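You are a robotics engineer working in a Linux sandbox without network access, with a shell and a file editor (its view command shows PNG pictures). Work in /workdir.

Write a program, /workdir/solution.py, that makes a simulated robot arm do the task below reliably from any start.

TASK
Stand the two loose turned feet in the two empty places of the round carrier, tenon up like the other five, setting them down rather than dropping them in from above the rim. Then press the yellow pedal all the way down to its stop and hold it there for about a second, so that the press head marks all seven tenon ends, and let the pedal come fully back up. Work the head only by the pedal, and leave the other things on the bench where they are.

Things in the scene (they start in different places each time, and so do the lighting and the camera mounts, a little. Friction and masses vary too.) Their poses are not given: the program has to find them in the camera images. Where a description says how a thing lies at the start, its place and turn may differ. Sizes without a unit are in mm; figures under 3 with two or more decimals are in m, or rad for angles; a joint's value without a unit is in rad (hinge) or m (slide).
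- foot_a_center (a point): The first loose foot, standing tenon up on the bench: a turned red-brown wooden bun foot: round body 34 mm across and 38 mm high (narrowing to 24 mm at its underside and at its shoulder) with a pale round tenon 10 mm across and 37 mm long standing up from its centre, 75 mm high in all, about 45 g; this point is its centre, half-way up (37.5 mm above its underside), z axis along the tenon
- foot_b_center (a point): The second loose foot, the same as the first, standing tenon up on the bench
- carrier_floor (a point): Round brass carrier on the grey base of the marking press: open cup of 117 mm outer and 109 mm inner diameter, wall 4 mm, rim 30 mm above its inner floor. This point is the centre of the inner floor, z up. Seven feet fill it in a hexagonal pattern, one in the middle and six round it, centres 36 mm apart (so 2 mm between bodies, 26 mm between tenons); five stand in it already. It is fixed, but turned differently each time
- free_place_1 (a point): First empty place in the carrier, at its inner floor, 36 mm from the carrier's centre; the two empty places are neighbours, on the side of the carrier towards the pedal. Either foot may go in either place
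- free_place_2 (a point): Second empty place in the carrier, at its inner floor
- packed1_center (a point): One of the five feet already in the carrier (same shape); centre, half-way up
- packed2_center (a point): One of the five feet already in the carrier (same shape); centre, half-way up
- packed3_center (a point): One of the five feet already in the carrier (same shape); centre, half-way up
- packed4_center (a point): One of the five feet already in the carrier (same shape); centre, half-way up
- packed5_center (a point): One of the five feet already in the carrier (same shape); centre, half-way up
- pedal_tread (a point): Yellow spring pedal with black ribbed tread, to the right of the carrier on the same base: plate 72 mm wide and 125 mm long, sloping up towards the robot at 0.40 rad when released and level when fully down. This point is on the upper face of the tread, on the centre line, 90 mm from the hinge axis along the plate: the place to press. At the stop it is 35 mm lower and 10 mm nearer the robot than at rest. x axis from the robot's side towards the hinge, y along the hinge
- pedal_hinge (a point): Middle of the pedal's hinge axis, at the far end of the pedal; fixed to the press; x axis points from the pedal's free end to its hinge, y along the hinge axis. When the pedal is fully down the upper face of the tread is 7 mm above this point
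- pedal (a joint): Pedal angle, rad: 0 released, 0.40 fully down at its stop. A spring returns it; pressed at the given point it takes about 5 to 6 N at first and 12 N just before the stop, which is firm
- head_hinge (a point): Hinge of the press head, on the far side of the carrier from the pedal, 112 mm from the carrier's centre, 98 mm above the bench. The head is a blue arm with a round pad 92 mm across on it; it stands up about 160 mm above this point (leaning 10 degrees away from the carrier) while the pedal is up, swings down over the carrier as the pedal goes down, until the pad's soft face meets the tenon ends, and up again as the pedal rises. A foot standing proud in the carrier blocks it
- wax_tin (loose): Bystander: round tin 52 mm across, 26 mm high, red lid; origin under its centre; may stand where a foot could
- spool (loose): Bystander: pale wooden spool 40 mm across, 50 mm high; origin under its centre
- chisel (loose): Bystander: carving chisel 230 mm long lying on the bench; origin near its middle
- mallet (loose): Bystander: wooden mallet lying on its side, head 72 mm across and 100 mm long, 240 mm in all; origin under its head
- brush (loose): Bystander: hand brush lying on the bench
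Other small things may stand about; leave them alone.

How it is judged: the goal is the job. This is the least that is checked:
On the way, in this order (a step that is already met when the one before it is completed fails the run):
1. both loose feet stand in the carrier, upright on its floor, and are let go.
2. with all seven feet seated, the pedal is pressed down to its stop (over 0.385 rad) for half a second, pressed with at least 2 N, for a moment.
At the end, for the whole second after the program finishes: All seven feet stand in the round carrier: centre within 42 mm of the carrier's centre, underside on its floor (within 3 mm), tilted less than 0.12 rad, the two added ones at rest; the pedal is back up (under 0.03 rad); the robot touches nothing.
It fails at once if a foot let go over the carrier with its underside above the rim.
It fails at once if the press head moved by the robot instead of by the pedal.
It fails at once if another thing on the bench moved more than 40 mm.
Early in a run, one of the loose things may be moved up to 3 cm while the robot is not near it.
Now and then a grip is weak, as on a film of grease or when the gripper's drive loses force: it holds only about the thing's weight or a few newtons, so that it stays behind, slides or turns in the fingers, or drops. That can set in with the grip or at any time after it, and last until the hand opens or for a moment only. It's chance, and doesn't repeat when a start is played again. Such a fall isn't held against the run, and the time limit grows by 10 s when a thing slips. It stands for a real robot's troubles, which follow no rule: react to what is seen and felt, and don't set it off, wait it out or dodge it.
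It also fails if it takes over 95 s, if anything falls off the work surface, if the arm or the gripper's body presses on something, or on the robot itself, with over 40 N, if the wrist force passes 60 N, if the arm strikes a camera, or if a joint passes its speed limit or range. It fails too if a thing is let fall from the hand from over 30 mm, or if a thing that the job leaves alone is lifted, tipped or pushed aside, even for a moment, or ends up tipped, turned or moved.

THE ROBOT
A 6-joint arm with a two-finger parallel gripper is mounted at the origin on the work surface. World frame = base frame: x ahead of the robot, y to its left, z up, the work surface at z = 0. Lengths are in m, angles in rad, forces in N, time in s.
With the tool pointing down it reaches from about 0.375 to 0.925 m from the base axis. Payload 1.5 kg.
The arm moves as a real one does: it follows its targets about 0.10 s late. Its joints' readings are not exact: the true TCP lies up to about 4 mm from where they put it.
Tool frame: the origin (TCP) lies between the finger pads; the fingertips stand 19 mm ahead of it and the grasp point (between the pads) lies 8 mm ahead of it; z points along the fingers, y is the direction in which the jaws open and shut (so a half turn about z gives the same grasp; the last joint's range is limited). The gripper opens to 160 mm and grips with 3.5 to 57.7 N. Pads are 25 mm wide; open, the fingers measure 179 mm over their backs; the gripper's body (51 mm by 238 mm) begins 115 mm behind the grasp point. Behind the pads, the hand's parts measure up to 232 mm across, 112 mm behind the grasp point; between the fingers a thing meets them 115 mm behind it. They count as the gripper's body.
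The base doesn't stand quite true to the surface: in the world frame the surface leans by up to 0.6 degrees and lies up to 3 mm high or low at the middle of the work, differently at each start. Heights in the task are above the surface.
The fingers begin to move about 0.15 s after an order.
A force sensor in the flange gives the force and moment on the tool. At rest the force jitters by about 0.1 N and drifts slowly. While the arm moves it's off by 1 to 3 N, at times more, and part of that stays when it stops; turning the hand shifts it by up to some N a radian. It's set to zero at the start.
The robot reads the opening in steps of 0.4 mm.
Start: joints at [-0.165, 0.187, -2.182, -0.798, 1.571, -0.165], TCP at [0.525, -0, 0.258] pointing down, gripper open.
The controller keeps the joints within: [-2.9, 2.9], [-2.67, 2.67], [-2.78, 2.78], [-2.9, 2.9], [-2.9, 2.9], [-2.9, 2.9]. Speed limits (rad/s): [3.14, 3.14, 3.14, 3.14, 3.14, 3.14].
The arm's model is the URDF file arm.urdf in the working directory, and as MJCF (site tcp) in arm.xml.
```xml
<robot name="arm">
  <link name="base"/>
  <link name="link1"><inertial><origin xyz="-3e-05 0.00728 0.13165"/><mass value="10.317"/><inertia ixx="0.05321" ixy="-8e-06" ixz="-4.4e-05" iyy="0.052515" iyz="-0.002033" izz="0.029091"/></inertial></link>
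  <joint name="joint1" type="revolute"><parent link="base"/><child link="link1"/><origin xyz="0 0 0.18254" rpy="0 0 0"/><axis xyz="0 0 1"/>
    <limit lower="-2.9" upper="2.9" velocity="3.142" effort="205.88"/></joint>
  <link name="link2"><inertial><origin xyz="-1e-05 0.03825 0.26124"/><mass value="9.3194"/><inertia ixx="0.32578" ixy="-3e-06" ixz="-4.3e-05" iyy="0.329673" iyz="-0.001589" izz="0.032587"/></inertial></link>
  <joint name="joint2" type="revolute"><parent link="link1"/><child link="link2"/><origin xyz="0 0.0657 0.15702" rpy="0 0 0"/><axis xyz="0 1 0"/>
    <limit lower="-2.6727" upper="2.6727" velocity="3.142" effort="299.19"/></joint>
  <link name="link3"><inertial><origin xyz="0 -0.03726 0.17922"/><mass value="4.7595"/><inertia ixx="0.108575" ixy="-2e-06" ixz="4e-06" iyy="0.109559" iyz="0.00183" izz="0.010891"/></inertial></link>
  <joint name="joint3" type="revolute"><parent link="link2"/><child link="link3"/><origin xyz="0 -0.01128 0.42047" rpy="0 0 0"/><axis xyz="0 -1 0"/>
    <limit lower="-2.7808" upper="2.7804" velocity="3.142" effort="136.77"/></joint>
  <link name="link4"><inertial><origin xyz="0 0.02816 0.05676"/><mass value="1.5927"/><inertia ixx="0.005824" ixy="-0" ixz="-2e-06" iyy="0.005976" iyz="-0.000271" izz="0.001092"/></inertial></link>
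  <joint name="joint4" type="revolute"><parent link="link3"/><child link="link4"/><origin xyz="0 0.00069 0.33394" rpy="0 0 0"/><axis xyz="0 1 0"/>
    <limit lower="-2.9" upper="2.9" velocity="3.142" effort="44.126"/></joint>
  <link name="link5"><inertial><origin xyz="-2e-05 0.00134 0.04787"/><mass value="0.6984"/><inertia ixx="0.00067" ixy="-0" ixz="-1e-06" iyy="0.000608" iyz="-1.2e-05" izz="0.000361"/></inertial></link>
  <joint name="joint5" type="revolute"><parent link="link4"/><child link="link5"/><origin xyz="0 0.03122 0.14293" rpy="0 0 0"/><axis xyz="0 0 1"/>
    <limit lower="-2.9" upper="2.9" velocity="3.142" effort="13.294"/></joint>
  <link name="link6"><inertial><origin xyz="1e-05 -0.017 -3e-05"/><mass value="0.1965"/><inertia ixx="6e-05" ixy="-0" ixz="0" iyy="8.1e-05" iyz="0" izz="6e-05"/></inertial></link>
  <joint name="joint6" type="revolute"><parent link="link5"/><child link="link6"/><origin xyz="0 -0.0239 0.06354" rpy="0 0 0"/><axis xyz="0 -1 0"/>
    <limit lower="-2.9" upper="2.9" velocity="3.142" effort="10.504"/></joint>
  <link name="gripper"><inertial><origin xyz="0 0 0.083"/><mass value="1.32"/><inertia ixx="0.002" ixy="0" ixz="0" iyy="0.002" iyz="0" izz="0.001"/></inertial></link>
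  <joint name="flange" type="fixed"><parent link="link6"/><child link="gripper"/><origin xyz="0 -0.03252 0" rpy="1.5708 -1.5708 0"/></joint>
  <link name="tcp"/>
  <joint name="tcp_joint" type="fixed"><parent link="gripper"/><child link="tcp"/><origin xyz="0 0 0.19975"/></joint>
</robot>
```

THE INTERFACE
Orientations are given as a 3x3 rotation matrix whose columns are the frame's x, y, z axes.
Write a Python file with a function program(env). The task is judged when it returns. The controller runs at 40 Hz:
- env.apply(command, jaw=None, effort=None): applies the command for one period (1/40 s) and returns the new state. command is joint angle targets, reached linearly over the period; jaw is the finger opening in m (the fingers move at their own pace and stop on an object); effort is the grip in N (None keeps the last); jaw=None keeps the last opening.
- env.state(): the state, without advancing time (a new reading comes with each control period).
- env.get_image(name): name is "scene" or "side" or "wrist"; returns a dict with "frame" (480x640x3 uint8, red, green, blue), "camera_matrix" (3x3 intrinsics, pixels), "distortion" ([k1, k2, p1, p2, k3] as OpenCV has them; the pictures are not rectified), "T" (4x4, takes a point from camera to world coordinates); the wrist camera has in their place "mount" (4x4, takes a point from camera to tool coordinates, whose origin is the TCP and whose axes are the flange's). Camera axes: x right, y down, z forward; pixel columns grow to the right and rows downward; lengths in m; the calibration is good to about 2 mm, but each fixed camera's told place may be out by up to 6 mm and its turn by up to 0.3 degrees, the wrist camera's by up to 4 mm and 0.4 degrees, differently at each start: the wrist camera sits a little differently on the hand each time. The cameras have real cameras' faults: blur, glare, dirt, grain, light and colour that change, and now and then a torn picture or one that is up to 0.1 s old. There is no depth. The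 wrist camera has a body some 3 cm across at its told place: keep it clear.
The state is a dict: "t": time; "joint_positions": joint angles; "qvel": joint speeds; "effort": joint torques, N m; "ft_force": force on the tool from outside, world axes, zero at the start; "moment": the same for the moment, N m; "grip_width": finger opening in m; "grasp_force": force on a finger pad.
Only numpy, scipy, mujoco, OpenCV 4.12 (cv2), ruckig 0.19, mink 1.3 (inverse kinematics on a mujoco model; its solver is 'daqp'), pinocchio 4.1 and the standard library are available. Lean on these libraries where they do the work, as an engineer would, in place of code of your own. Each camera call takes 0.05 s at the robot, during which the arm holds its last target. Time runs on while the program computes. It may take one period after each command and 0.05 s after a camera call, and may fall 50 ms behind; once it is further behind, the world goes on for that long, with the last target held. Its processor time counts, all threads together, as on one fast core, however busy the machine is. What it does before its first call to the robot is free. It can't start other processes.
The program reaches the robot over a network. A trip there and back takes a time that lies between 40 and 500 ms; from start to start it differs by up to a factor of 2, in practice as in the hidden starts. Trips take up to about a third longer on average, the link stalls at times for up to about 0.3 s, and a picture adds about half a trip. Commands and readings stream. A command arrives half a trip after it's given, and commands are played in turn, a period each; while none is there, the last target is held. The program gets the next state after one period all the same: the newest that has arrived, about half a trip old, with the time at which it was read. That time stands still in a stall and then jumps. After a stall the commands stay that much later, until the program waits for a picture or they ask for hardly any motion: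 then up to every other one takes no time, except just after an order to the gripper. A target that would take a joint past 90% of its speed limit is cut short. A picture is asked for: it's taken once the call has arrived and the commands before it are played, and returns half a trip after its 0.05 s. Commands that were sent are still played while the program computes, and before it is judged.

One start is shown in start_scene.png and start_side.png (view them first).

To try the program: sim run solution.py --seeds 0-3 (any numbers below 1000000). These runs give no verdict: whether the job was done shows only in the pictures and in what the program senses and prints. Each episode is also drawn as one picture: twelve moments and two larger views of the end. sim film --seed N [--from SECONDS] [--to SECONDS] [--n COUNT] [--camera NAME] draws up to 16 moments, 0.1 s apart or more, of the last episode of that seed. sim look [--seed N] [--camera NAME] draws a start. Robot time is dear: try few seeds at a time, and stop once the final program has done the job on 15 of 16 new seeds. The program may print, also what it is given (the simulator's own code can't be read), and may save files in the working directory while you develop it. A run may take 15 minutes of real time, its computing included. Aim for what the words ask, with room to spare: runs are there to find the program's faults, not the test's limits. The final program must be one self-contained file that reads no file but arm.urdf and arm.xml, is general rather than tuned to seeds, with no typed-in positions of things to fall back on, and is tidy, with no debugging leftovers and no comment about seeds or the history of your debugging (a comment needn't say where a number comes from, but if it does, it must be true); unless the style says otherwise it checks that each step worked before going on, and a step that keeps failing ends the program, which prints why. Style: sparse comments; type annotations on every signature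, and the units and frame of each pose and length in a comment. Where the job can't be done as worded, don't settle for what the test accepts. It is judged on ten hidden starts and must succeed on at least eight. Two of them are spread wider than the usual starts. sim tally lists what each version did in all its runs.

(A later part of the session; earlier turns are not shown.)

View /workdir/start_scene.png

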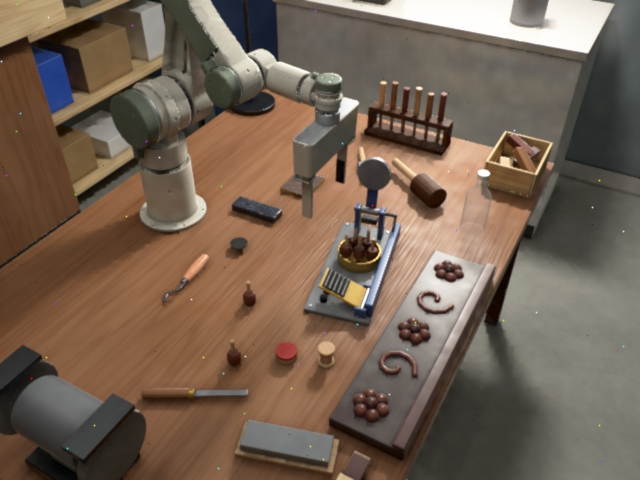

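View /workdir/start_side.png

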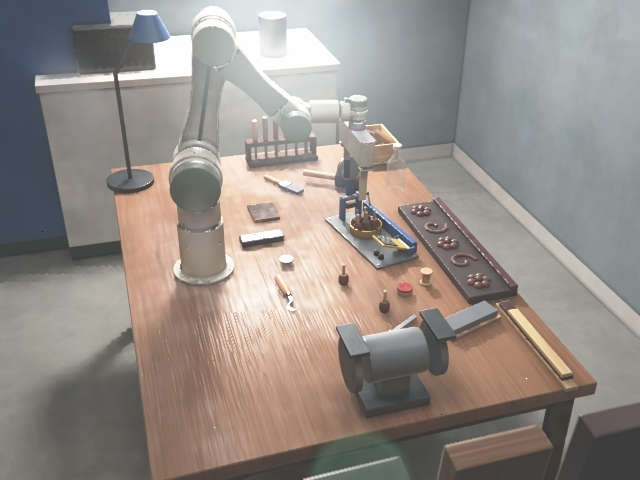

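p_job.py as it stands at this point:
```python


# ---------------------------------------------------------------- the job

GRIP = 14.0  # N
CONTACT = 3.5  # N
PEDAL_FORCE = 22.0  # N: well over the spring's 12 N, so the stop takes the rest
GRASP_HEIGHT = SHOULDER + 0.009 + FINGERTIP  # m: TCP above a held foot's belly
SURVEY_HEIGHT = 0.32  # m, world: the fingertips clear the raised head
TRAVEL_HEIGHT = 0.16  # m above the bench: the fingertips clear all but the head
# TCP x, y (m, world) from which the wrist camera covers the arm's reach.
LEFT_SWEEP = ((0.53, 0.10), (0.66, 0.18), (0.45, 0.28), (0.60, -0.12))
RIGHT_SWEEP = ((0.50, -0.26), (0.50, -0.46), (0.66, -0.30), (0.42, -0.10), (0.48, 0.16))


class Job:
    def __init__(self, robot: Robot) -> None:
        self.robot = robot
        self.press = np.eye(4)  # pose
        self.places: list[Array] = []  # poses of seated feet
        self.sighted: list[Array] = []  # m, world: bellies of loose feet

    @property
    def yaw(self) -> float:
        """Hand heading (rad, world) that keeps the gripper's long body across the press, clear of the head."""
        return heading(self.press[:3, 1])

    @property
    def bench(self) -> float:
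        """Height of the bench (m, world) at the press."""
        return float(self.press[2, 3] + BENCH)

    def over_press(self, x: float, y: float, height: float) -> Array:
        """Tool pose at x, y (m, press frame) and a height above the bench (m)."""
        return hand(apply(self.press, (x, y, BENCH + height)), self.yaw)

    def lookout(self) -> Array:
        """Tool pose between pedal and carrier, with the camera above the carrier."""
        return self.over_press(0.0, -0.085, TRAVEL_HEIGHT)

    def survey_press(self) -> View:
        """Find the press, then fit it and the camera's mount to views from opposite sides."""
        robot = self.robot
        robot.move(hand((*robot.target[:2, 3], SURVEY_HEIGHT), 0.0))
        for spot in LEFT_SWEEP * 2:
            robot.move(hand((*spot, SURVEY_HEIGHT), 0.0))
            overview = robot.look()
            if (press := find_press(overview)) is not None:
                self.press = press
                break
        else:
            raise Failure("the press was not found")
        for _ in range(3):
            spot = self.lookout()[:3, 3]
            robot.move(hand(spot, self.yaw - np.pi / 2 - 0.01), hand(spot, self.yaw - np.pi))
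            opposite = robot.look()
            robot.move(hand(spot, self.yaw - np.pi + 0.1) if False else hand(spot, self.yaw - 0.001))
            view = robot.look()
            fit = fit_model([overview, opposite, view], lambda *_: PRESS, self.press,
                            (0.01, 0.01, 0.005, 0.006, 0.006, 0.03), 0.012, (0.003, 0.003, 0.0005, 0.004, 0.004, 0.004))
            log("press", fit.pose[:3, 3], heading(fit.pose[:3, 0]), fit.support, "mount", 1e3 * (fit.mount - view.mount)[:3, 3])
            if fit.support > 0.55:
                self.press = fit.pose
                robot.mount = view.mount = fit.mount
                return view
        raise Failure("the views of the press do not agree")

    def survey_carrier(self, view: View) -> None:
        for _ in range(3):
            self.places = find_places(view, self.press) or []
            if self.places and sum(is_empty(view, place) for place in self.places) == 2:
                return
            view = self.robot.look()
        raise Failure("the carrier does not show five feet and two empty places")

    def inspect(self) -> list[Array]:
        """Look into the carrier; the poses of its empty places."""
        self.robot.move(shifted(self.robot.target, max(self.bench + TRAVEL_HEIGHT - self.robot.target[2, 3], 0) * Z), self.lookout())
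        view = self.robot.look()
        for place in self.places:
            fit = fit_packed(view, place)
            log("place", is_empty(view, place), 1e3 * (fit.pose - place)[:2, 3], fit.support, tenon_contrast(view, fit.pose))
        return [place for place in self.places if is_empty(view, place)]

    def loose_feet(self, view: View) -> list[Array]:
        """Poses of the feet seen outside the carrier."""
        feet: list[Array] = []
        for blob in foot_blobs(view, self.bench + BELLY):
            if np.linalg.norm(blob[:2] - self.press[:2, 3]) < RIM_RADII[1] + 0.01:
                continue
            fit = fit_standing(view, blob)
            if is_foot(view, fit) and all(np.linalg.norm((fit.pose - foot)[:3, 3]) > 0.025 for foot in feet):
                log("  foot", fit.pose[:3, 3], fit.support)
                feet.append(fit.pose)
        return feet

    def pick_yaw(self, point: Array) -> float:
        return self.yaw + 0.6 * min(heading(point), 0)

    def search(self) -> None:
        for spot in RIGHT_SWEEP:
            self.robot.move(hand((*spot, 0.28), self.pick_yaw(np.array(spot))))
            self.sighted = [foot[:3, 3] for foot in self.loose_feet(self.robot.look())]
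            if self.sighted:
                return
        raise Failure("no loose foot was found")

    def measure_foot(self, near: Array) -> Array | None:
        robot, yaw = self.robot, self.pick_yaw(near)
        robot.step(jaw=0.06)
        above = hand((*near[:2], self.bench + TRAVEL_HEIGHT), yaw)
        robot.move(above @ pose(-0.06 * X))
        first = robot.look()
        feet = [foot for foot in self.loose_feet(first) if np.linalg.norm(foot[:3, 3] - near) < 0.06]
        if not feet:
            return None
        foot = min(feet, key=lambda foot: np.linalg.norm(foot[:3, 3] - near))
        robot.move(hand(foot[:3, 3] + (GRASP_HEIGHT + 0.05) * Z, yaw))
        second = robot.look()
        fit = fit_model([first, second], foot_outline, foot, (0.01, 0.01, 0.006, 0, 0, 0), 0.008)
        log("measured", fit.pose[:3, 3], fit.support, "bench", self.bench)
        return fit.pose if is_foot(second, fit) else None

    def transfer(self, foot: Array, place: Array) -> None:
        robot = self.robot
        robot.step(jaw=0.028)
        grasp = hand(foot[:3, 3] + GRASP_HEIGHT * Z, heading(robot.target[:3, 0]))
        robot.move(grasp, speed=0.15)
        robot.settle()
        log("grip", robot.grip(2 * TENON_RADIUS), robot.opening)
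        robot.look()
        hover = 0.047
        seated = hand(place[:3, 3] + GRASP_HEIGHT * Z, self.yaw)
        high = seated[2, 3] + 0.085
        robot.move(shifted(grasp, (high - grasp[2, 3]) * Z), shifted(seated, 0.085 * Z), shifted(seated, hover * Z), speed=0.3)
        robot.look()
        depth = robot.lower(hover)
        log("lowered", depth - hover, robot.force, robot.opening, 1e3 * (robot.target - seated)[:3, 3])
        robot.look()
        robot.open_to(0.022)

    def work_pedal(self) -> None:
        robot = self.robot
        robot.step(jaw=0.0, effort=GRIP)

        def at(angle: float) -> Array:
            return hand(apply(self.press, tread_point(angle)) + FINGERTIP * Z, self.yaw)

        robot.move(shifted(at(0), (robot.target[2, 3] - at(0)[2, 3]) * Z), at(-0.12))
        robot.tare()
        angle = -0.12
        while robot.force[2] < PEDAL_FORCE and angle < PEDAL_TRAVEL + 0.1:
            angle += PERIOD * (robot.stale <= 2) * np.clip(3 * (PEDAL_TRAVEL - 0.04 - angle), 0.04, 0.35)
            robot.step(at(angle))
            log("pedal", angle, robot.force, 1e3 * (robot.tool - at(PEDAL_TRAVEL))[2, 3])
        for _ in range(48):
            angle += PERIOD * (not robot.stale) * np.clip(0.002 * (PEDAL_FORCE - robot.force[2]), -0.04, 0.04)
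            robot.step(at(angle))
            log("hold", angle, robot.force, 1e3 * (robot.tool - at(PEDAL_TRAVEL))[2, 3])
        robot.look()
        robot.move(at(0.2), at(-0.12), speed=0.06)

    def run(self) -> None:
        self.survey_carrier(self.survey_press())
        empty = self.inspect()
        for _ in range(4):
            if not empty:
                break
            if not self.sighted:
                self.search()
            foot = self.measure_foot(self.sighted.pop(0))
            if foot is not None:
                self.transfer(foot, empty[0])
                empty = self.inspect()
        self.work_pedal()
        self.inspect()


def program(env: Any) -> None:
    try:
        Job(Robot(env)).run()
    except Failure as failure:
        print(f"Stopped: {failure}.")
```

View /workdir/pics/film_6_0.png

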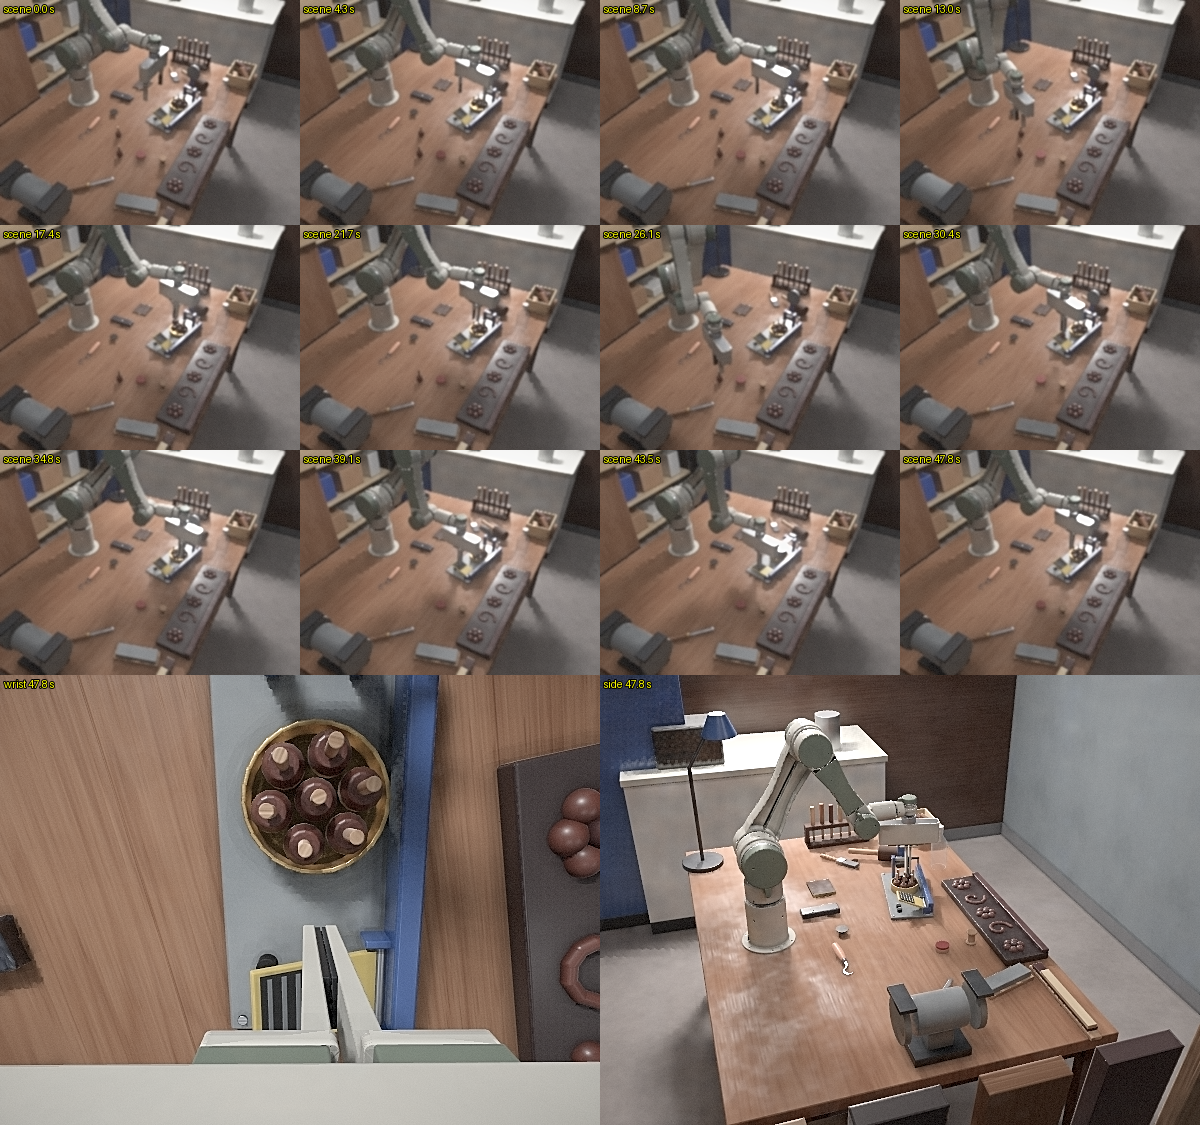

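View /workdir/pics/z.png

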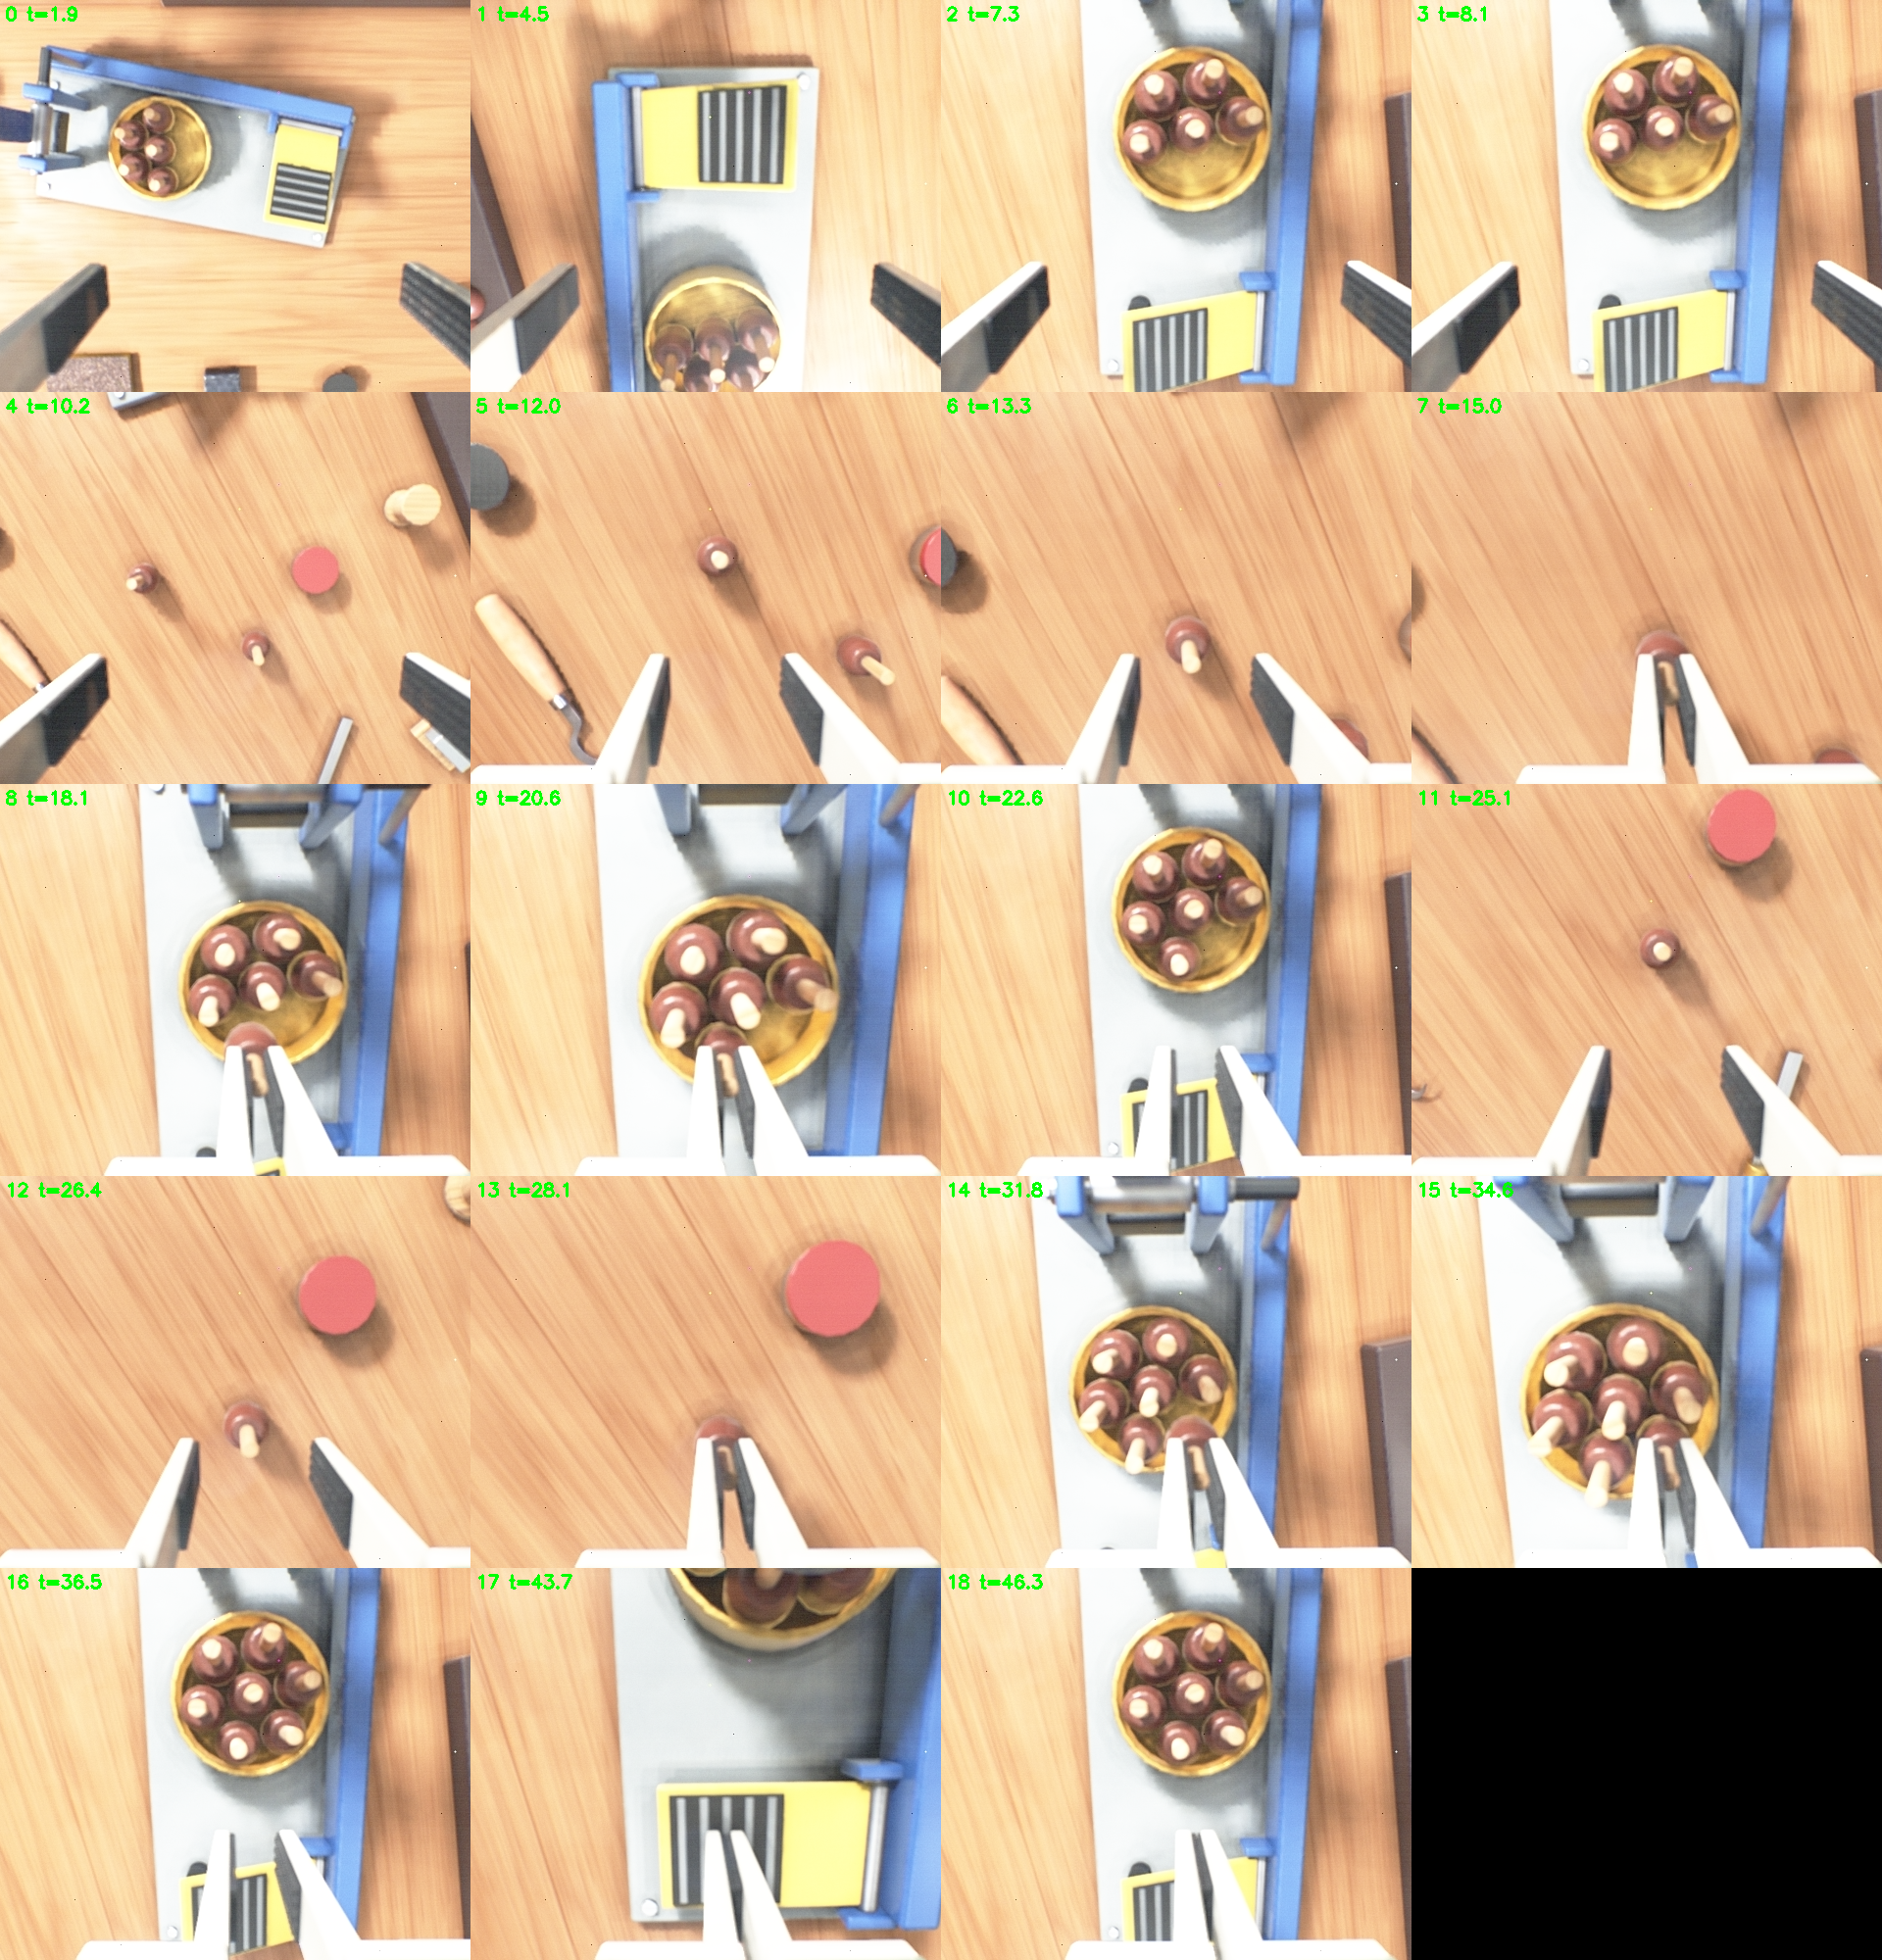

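```bash
cd /workdir; python3 - <<'E'
s=open('p_job.py').read()
s=s.replace('''            log("pedal", angle, robot.force, 1e3 * (robot.tool - at(PEDAL_TRAVEL))[2, 3])''','''        log("pedal", angle, robot.force, 1e3 * (robot.tool - at(PEDAL_TRAVEL))[2, 3])''')
s=s.replace('''            log("hold", angle, robot.force, 1e3 * (robot.tool - at(PEDAL_TRAVEL))[2, 3])\n''','')
s=s.replace('''        for place in self.places:
            fit = fit_packed(view, place)
            log("place", is_empty(view, place), 1e3 * (fit.pose - place)[:2, 3], fit.support, tenon_contrast(view, fit.pose))
''','''        log(" | ".join(f"{'E' if is_empty(view, p) else ''}{(1e3 * ((f := fit_packed(view, p)).pose - p)[:2, 3]).round(1)} {f.support:.2f} {tenon_contrast(view, f.pose):.2f}" for p in self.places))
''')
s=s.replace("np.clip(3 * (PEDAL_TRAVEL - 0.04 - angle)","np.clip(3 * (PEDAL_TRAVEL - 0.06 - angle)")
open('p_job.py','w').write(s)
E
cat p_vision.py p_robot.py p_job.py p_dev.py > dev.py; sim run dev.py --seeds 1-6
```

```text
seed 1: ran (52.0 s, 1.4 s of it while the program computed)
  peaks (forces smoothed over 0.04 s; joint_speed as a share of its limit): {'wrist_N': 30.33, 'joint_speed': 0.58}
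  printed:
      6.97 press [0.6121 0.26   0.0466] 0.1743 0.7923 mount [3.7923 3.0405 0.8506]
      7.77 [0.1 0.4] 0.57 0.96 | [-0.   0.3] 0.71 0.84 | [0.1 0.4] 0.55 0.75 | [-2.6  0.3] 0.38 0.68 | E[ 1.6 -4.6] 0.10 0.01 | E[ 2.7 -1.7] 0.11 0.00 | [1.1 0.7] 0.49 0.75
     10.02   foot [ 0.4097 -0.1799  0.0206] 0.9875
     11.75   foot [ 0.4108 -0.1804  0.0206] 0.9545
     13.01 measured [ 0.4107 -0.1804  0.0221] 0.65 bench -0.0014
     14.60 grip True 0.0095
     20.94 lowered -0.0008 [-1.5113 -1.4027  8.1167] 0.0095 [ 0.     -0.      0.7802]
     23.02 [-0.2  0.8] 0.52 0.96 | [-0.2  0.9] 0.69 0.85 | [-0.2  1. ] 0.55 0.76 | [-2.5  0.7] 0.30 0.77 | [-0.4  0.7] 0.75 0.96 | E[4.3 1.8] 0.11 0.01 | [0.8 1.1] 0.47 0.78
     27.03   foot [ 0.5142 -0.4956  0.0206] 0.85
     28.59   foot [ 0.515  -0.4941  0.0206] 0.8864
     29.86 measured [ 0.5149 -0.4938  0.0258] 0.65 bench -0.0014
     31.41 grip True 0.0095
     38.21 lowered -0.0034 [-0.778  -0.2785  8.141 ] 0.0095 [0.     0.     3.3876]
     40.29 [-0.   0.4] 0.39 0.96 | [-0.2  0.3] 0.69 0.84 | [-0.   0.4] 0.57 0.79 | [-2.3  0.8] 0.32 0.81 | [-0.3  0.2] 0.59 0.98 | [ 1.3 -0.7] 0.43 0.72 | [0.8 0.5] 0.48 0.83
     45.21 pedal 0.3866 [-8.7884 -2.7891 22.0999] 6.0955
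     50.36 [ 0.6 -0.3] 0.42 0.97 | [0.3 0.2] 0.67 0.80 | [0.5 0. ] 0.58 0.76 | [-2.2 -0.2] 0.35 0.74 | [-0.1 -0.3] 0.51 0.99 | [ 1.5 -0.8] 0.52 0.77 | [ 1.1 -0.2] 0.51 0.82
    data/r_2265.pkl
seed 2: ran (64.72 s, 1.5 s of it while the program computed)
  peaks (forces smoothed over 0.04 s; joint_speed as a share of its limit): {'wrist_N': 35.49, 'joint_speed': 0.58}
  printed:
      7.04 press [0.6159 0.1361 0.0467] -0.1739 0.7689 mount [1.6233 0.6795 0.3733]
      7.95 [ 0.4 -0.2] 0.43 0.40 | [0.9 0.4] 0.59 0.40 | [-0.8  0.7] 0.58 0.38 | [-1.6  1.7] 0.38 0.57 | E[-4.7  2.6] 0.14 -0.03 | E[ 1.8 -1.5] 0.11 0.05 | [ 0.7 -0.4] 0.50 0.28
      9.96   foot [ 0.5749 -0.3327  0.0207] 0.9367
      9.96   foot [ 0.5833 -0.1938  0.0207] 0.9318
     11.72   foot [ 0.5766 -0.3341  0.0207] 0.9886
     13.03 measured [ 0.5762 -0.3337  0.0255] 0.7625 bench -0.0013
     14.63 grip True 0.0095
     22.08 lowered 0.0024 [-1.8321 -1.0199  8.4623] 0.0095 [ 0.     -0.     -2.3864]
     24.45 [0.5 0. ] 0.44 0.40 | [1.1 0.9] 0.54 0.42 | [-0.6  1.2] 0.49 0.35 | [-2.1  1.6] 0.33 0.58 | [-0.6 -2.4] 0.40 0.58 | E[-3.1 -1.2] 0.20 0.02 | [1.1 0. ] 0.53 0.21
     26.38   foot [ 0.5824 -0.1947  0.0207] 0.9432
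     27.73 measured [ 0.5819 -0.1943  0.0248] 0.6962 bench -0.0013
     29.39 grip True 0.0095
     36.06 lowered 0.0041 [1.359  0.5434 0.2679] 0.0004 [ 0.      0.     -4.0659]
     38.42 [ 0.1 -0.1] 0.44 0.40 | [0.9 0.6] 0.50 0.37 | [-0.9  1. ] 0.53 0.38 | [-2.5  1.5] 0.32 0.57 | [-1.  -2.5] 0.34 0.60 | E[ 1.6 -0.9] 0.11 0.09 | [ 0.8 -0.3] 0.60 0.24
     40.45   foot [ 0.5812 -0.1932  0.0207] 0.9659
     42.08   foot [ 0.5802 -0.1937  0.0207] 0.9886
     43.42 measured [ 0.5799 -0.1934  0.0249] 0.8228 bench -0.0013
     45.23 grip True 0.0095
     50.24 lowered -0.0062 [-2.3201 -0.1752 10.3879] 0.0095 [0.     0.     6.2239]
     52.36 [ 0.3 -0.1] 0.36 0.43 | [0.6 0.6] 0.46 0.41 | [-0.9  1.1] 0.55 0.40 | [-2.2  1.6] 0.31 0.60 | [-0.9 -2.5] 0.40 0.60 | [ 0.3 -0.4] 0.50 0.39 | [ 0.9 -0.1] 0.55 0.24
     57.76 pedal 0.3956 [-8.4807  0.8842 22.6878] 4.7992
     62.98 [ 0.4 -1. ] 0.41 0.44 | [ 1.2 -0.1] 0.60 0.41 | [-0.4  0.4] 0.63 0.39 | [-2.1  0.9] 0.30 0.55 | [-0.7 -3.8] 0.40 0.55 | [ 0.6 -1.1] 0.56 0.44 | [ 1.2 -0.9] 0.53 0.21
    data/r_651.pkl
seed 3: ran (47.93 s, 1.08 s of it while the program computed)
  peaks (forces smoothed over 0.04 s; joint_speed as a share of its limit): {'wrist_N': 32.93, 'joint_speed': 0.58}
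  printed:
      7.03 press [0.5857 0.2435 0.0481] 0.0565 0.6934 mount [-3.5122 -4.864  -0.7764]
      7.89 [ 0.  -0.6] 0.40 0.67 | [1.1 0.9] 0.65 0.42 | [-0.   1.8] 0.65 0.38 | [-1.2  1.1] 0.47 0.42 | E[-4.5 -0.4] 0.14 0.04 | E[1.4 0. ] 0.20 0.08 | [ 1.4 -0.8] 0.53 0.47
     10.14   foot [ 0.4816 -0.0952  0.0221] 0.7625
     10.14   foot [ 0.4544 -0.3315  0.0221] 0.9875
     11.90   foot [ 0.4826 -0.0973  0.0221] 0.8295
     13.19 measured [ 0.4826 -0.0973  0.0262] 0.7 bench 0.0001
     14.80 grip True 0.0095
     19.77 lowered -0.0065 [-1.9501 -0.7818 11.3641] 0.0095 [0.    0.    6.521]
     21.87 [0.1 0.4] 0.44 0.64 | [0.8 1.4] 0.66 0.40 | [-0.6  2.1] 0.70 0.48 | [-1.4  1.4] 0.56 0.44 | [-2.2 -1.1] 0.60 0.59 | E[1.4 0.6] 0.19 0.08 | [ 1.3 -0. ] 0.52 0.44
     24.37   foot [ 0.45   -0.3325  0.0221] 0.8523
     25.70 measured [ 0.4499 -0.3325  0.0242] 0.6875 bench 0.0001
     27.35 grip True 0.0095
     33.32 lowered -0.0047 [-1.3651  0.0609  8.0603] 0.0095 [ 0.     -0.      4.7196]
     35.36 [0.5 0.4] 0.43 0.64 | [0.9 1.5] 0.60 0.40 | [-0.3  2.1] 0.73 0.50 | [-1.7  1.6] 0.45 0.36 | [-1.7 -1.5] 0.45 0.52 | [-0.9 -0.2] 0.62 0.50 | [ 1.1 -0.3] 0.48 0.43
     41.07 pedal 0.4146 [-12.821   -1.3908  22.5081] 1.5952
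     46.26 [ 0.3 -0.7] 0.47 0.63 | [1.2 0.4] 0.65 0.45 | [0.2 1.5] 0.65 0.38 | [-1.5  0.7] 0.40 0.44 | [-1.3 -1.7] 0.59 0.57 | [-0.5 -1. ] 0.61 0.53 | [ 1.8 -1.1] 0.51 0.48
    data/r_60117.pkl
seed 4: ran (73.31 s, 2.09 s of it while the program computed)
  peaks (forces smoothed over 0.04 s; joint_speed as a share of its limit): {'wrist_N': 33.57, 'joint_speed': 0.58}
  printed:
      7.34 press [0.5887 0.184  0.0457] -0.1659 0.6885 mount [-1.7362 -0.3116 -0.3527]
      8.30 [1.2 0.2] 0.66 0.51 | [1.5 0.9] 0.82 0.36 | [0.4 1.7] 0.64 0.60 | [-1.1  2.3] 0.57 0.61 | E[-3.9  1.7] 0.15 0.02 | E[3.7 0.1] 0.18 0.07 | [1.9 0. ] 0.56 0.55
     10.53   foot [ 0.4947 -0.2761  0.0197] 0.963
     12.23   foot [ 0.495  -0.2754  0.0197] 0.9886
     13.68 measured [ 0.4948 -0.2752  0.0255] 0.825 bench -0.0023
     15.43 grip True 0.0095
     21.38 lowered -0.0044 [-2.4052 -0.2943  9.9982] 0.0095 [ 0.     -0.      4.3931]
     23.68 [1.  0.3] 0.60 0.53 | [1.4 1.2] 0.78 0.43 | [0.4 2.1] 0.69 0.69 | [-1.2  2.8] 0.65 0.61 | [-1.   0.3] 0.58 0.73 | E[2.6 0.1] 0.20 0.03 | [1.5 0.5] 0.65 0.56
     27.77   foot [ 0.4889 -0.5244  0.0197] 1.0
     29.51   foot [ 0.4894 -0.5237  0.0197] 0.9886
     30.95 measured [ 0.4892 -0.5233  0.0269] 0.675 bench -0.0023
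     32.68 grip True 0.0095
     40.73 lowered 0.0041 [ 0.2242 -0.2348  0.9048] 0.0004 [ 0.      0.     -4.0659]
     43.08 [0.8 0.4] 0.65 0.54 | [1.  1.3] 0.80 0.45 | [-0.1  2. ] 0.67 0.66 | [-1.3  2.7] 0.57 0.62 | [-1.2  0.3] 0.55 0.77 | E[2.6 0.3] 0.16 0.04 | [1.7 0.3] 0.57 0.48
     47.09   foot [ 0.4885 -0.5237  0.0197] 1.0
     48.95   foot [ 0.4888 -0.5229  0.0197] 0.9659
     50.36 measured [ 0.4886 -0.5226  0.0273] 0.675 bench -0.0023
     52.12 grip True 0.0095
     58.88 lowered -0.0045 [-1.9335  0.6685 10.2504] 0.0095 [0.     0.     4.4845]
     61.21 [0.9 0.5] 0.68 0.57 | [1.1 1.5] 0.74 0.45 | [0.2 2. ] 0.70 0.68 | [-1.2  2.7] 0.56 0.61 | [-1.   0.2] 0.57 0.77 | [ 0.4 -0.2] 0.69 0.34 | [1.5 0.7] 0.61 0.54
     66.11 pedal 0.3756 [-6.0554  0.4515 22.2779] 6.6932
     71.53 [ 1.1 -0. ] 0.62 0.57 | [1.6 1. ] 0.79 0.46 | [0.6 1.7] 0.69 0.68 | [-0.9  2.5] 0.64 0.67 | [-0.6 -0.3] 0.58 0.79 | [ 0.9 -0.6] 0.68 0.40 | [2.  0.3] 0.54 0.56
    data/r_49871.pkl
seed 5: ran (50.49 s, 1.05 s of it while the program computed)
  peaks (forces smoothed over 0.04 s; joint_speed as a share of its limit): {'wrist_N': 34.41, 'joint_speed': 0.58}
  printed:
      7.47 press [0.5845 0.2474 0.0491] -0.0839 0.6622 mount [-3.6135 -2.2001 -0.7993]
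      8.52 [0.5 0.4] 0.55 0.71 | [ 0.6 -0.1] 0.52 0.68 | [-0.1 -0.1] 0.60 0.75 | [-0.8  0.3] 0.53 0.59 | E[-3.8  0.8] 0.14 0.05 | E[ 4.7 -0.8] 0.09 0.08 | [ 0.9 -1. ] 0.56 0.61
     10.86   foot [ 0.5499 -0.217   0.0231] 0.9545
     10.86   foot [ 0.4    -0.3942  0.0231] 0.9275
     12.49   foot [ 0.5495 -0.2177  0.0231] 0.9773
     13.84 measured [ 0.5493 -0.2177  0.0224] 0.8861 bench 0.0011
     15.57 grip True 0.0095
     21.54 lowered -0.004 [-1.0902 -0.9381  9.5045] 0.0095 [0.     0.     3.9653]
     23.81 [0.3 0.6] 0.60 0.74 | [0.6 0.3] 0.56 0.67 | [0.  0.4] 0.63 0.72 | [-0.6  0.7] 0.58 0.56 | [-0.5 -0.1] 0.55 0.76 | E[ 3.6 -1.7] 0.11 0.00 | [ 1.2 -1. ] 0.51 0.57
     26.64   foot [ 0.3977 -0.3974  0.0231] 0.9773
     28.02 measured [ 0.3978 -0.3976  0.0222] 0.9125 bench 0.0011
     29.77 grip True 0.0095
     36.23 lowered -0.0048 [-2.2801 -0.018   9.5093] 0.0095 [0.     0.     4.7582]
     38.65 [-0.3  0.9] 0.59 0.73 | [-0.1  0.1] 0.52 0.74 | [-0.5  0.5] 0.59 0.79 | [-1.1  0.7] 0.57 0.59 | [-0.7 -0.1] 0.52 0.77 | [-0.2  0. ] 0.58 0.80 | [ 0.4 -0.3] 0.54 0.67
     43.49 pedal 0.3796 [-10.3747  -1.0306  22.2372] 5.4904
     48.77 [0.2 0.1] 0.56 0.76 | [ 0.5 -0.3] 0.56 0.69 | [0.  0.3] 0.60 0.71 | [-0.8  0.1] 0.53 0.60 | [-0.7 -0.4] 0.55 0.77 | [ 0.2 -0.5] 0.64 0.80 | [ 0.8 -1. ] 0.55 0.69
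    data/r_24593.pkl
seed 6: ran (34.47 s, 1.66 s of it while the program computed)
  peaks (forces smoothed over 0.04 s; joint_speed as a share of its limit): {'wrist_N': 9.29, 'joint_speed': 0.58}
  printed:
      7.19 press [0.6039 0.2277 0.0524] -0.0516 0.6589 mount [-0.1064 -1.7643 -0.021 ]
      7.89 [ 0.9 -0.2] 0.53 0.84 | [ 0.2 -0. ] 0.70 0.76 | [0.2 0.4] 0.60 0.75 | [-1.1  0.5] 0.53 0.79 | E[-0.8 -3.8] 0.15 0.14 | E[5.2 0.1] 0.16 -0.03 | [0.8 0.4] 0.62 0.72
     10.07   foot [ 0.577  -0.2958  0.0264] 0.8875
     11.82   foot [ 0.5768 -0.296   0.0264] 0.7841
     13.22 measured [ 0.5765 -0.2958  0.0299] 0.6875 bench 0.0044
     14.95 grip True 0.0095
     21.38 lowered -0.0039 [-1.4127 -0.4639  9.7616] 0.0095 [ 0.    -0.     3.878]
     23.52 [0.3 0.4] 0.57 0.90 | [-0.1  0.9] 0.68 0.79 | [-0.4  1. ] 0.65 0.69 | [-0.9  0.9] 0.51 0.83 | [-0.5  0.6] 0.65 0.82 | E[2.2 1.7] 0.12 -0.00 | [0.4 1.2] 0.64 0.69
    Stopped: no loose foot was found.
    data/r_49045.pkl
seed 1 drawn, picture: /workdir/pics/film_12_1.png
seed 2 drawn, picture: /workdir/pics/film_12_2.png
seed 3 drawn, picture: /workdir/pics/film_12_3.png
seed 4 drawn, picture: /workdir/pics/film_12_4.png
seed 5 drawn, picture: /workdir/pics/film_12_5.png
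seed 6 drawn, picture: /workdir/pics/film_12_6.png
6 run
```

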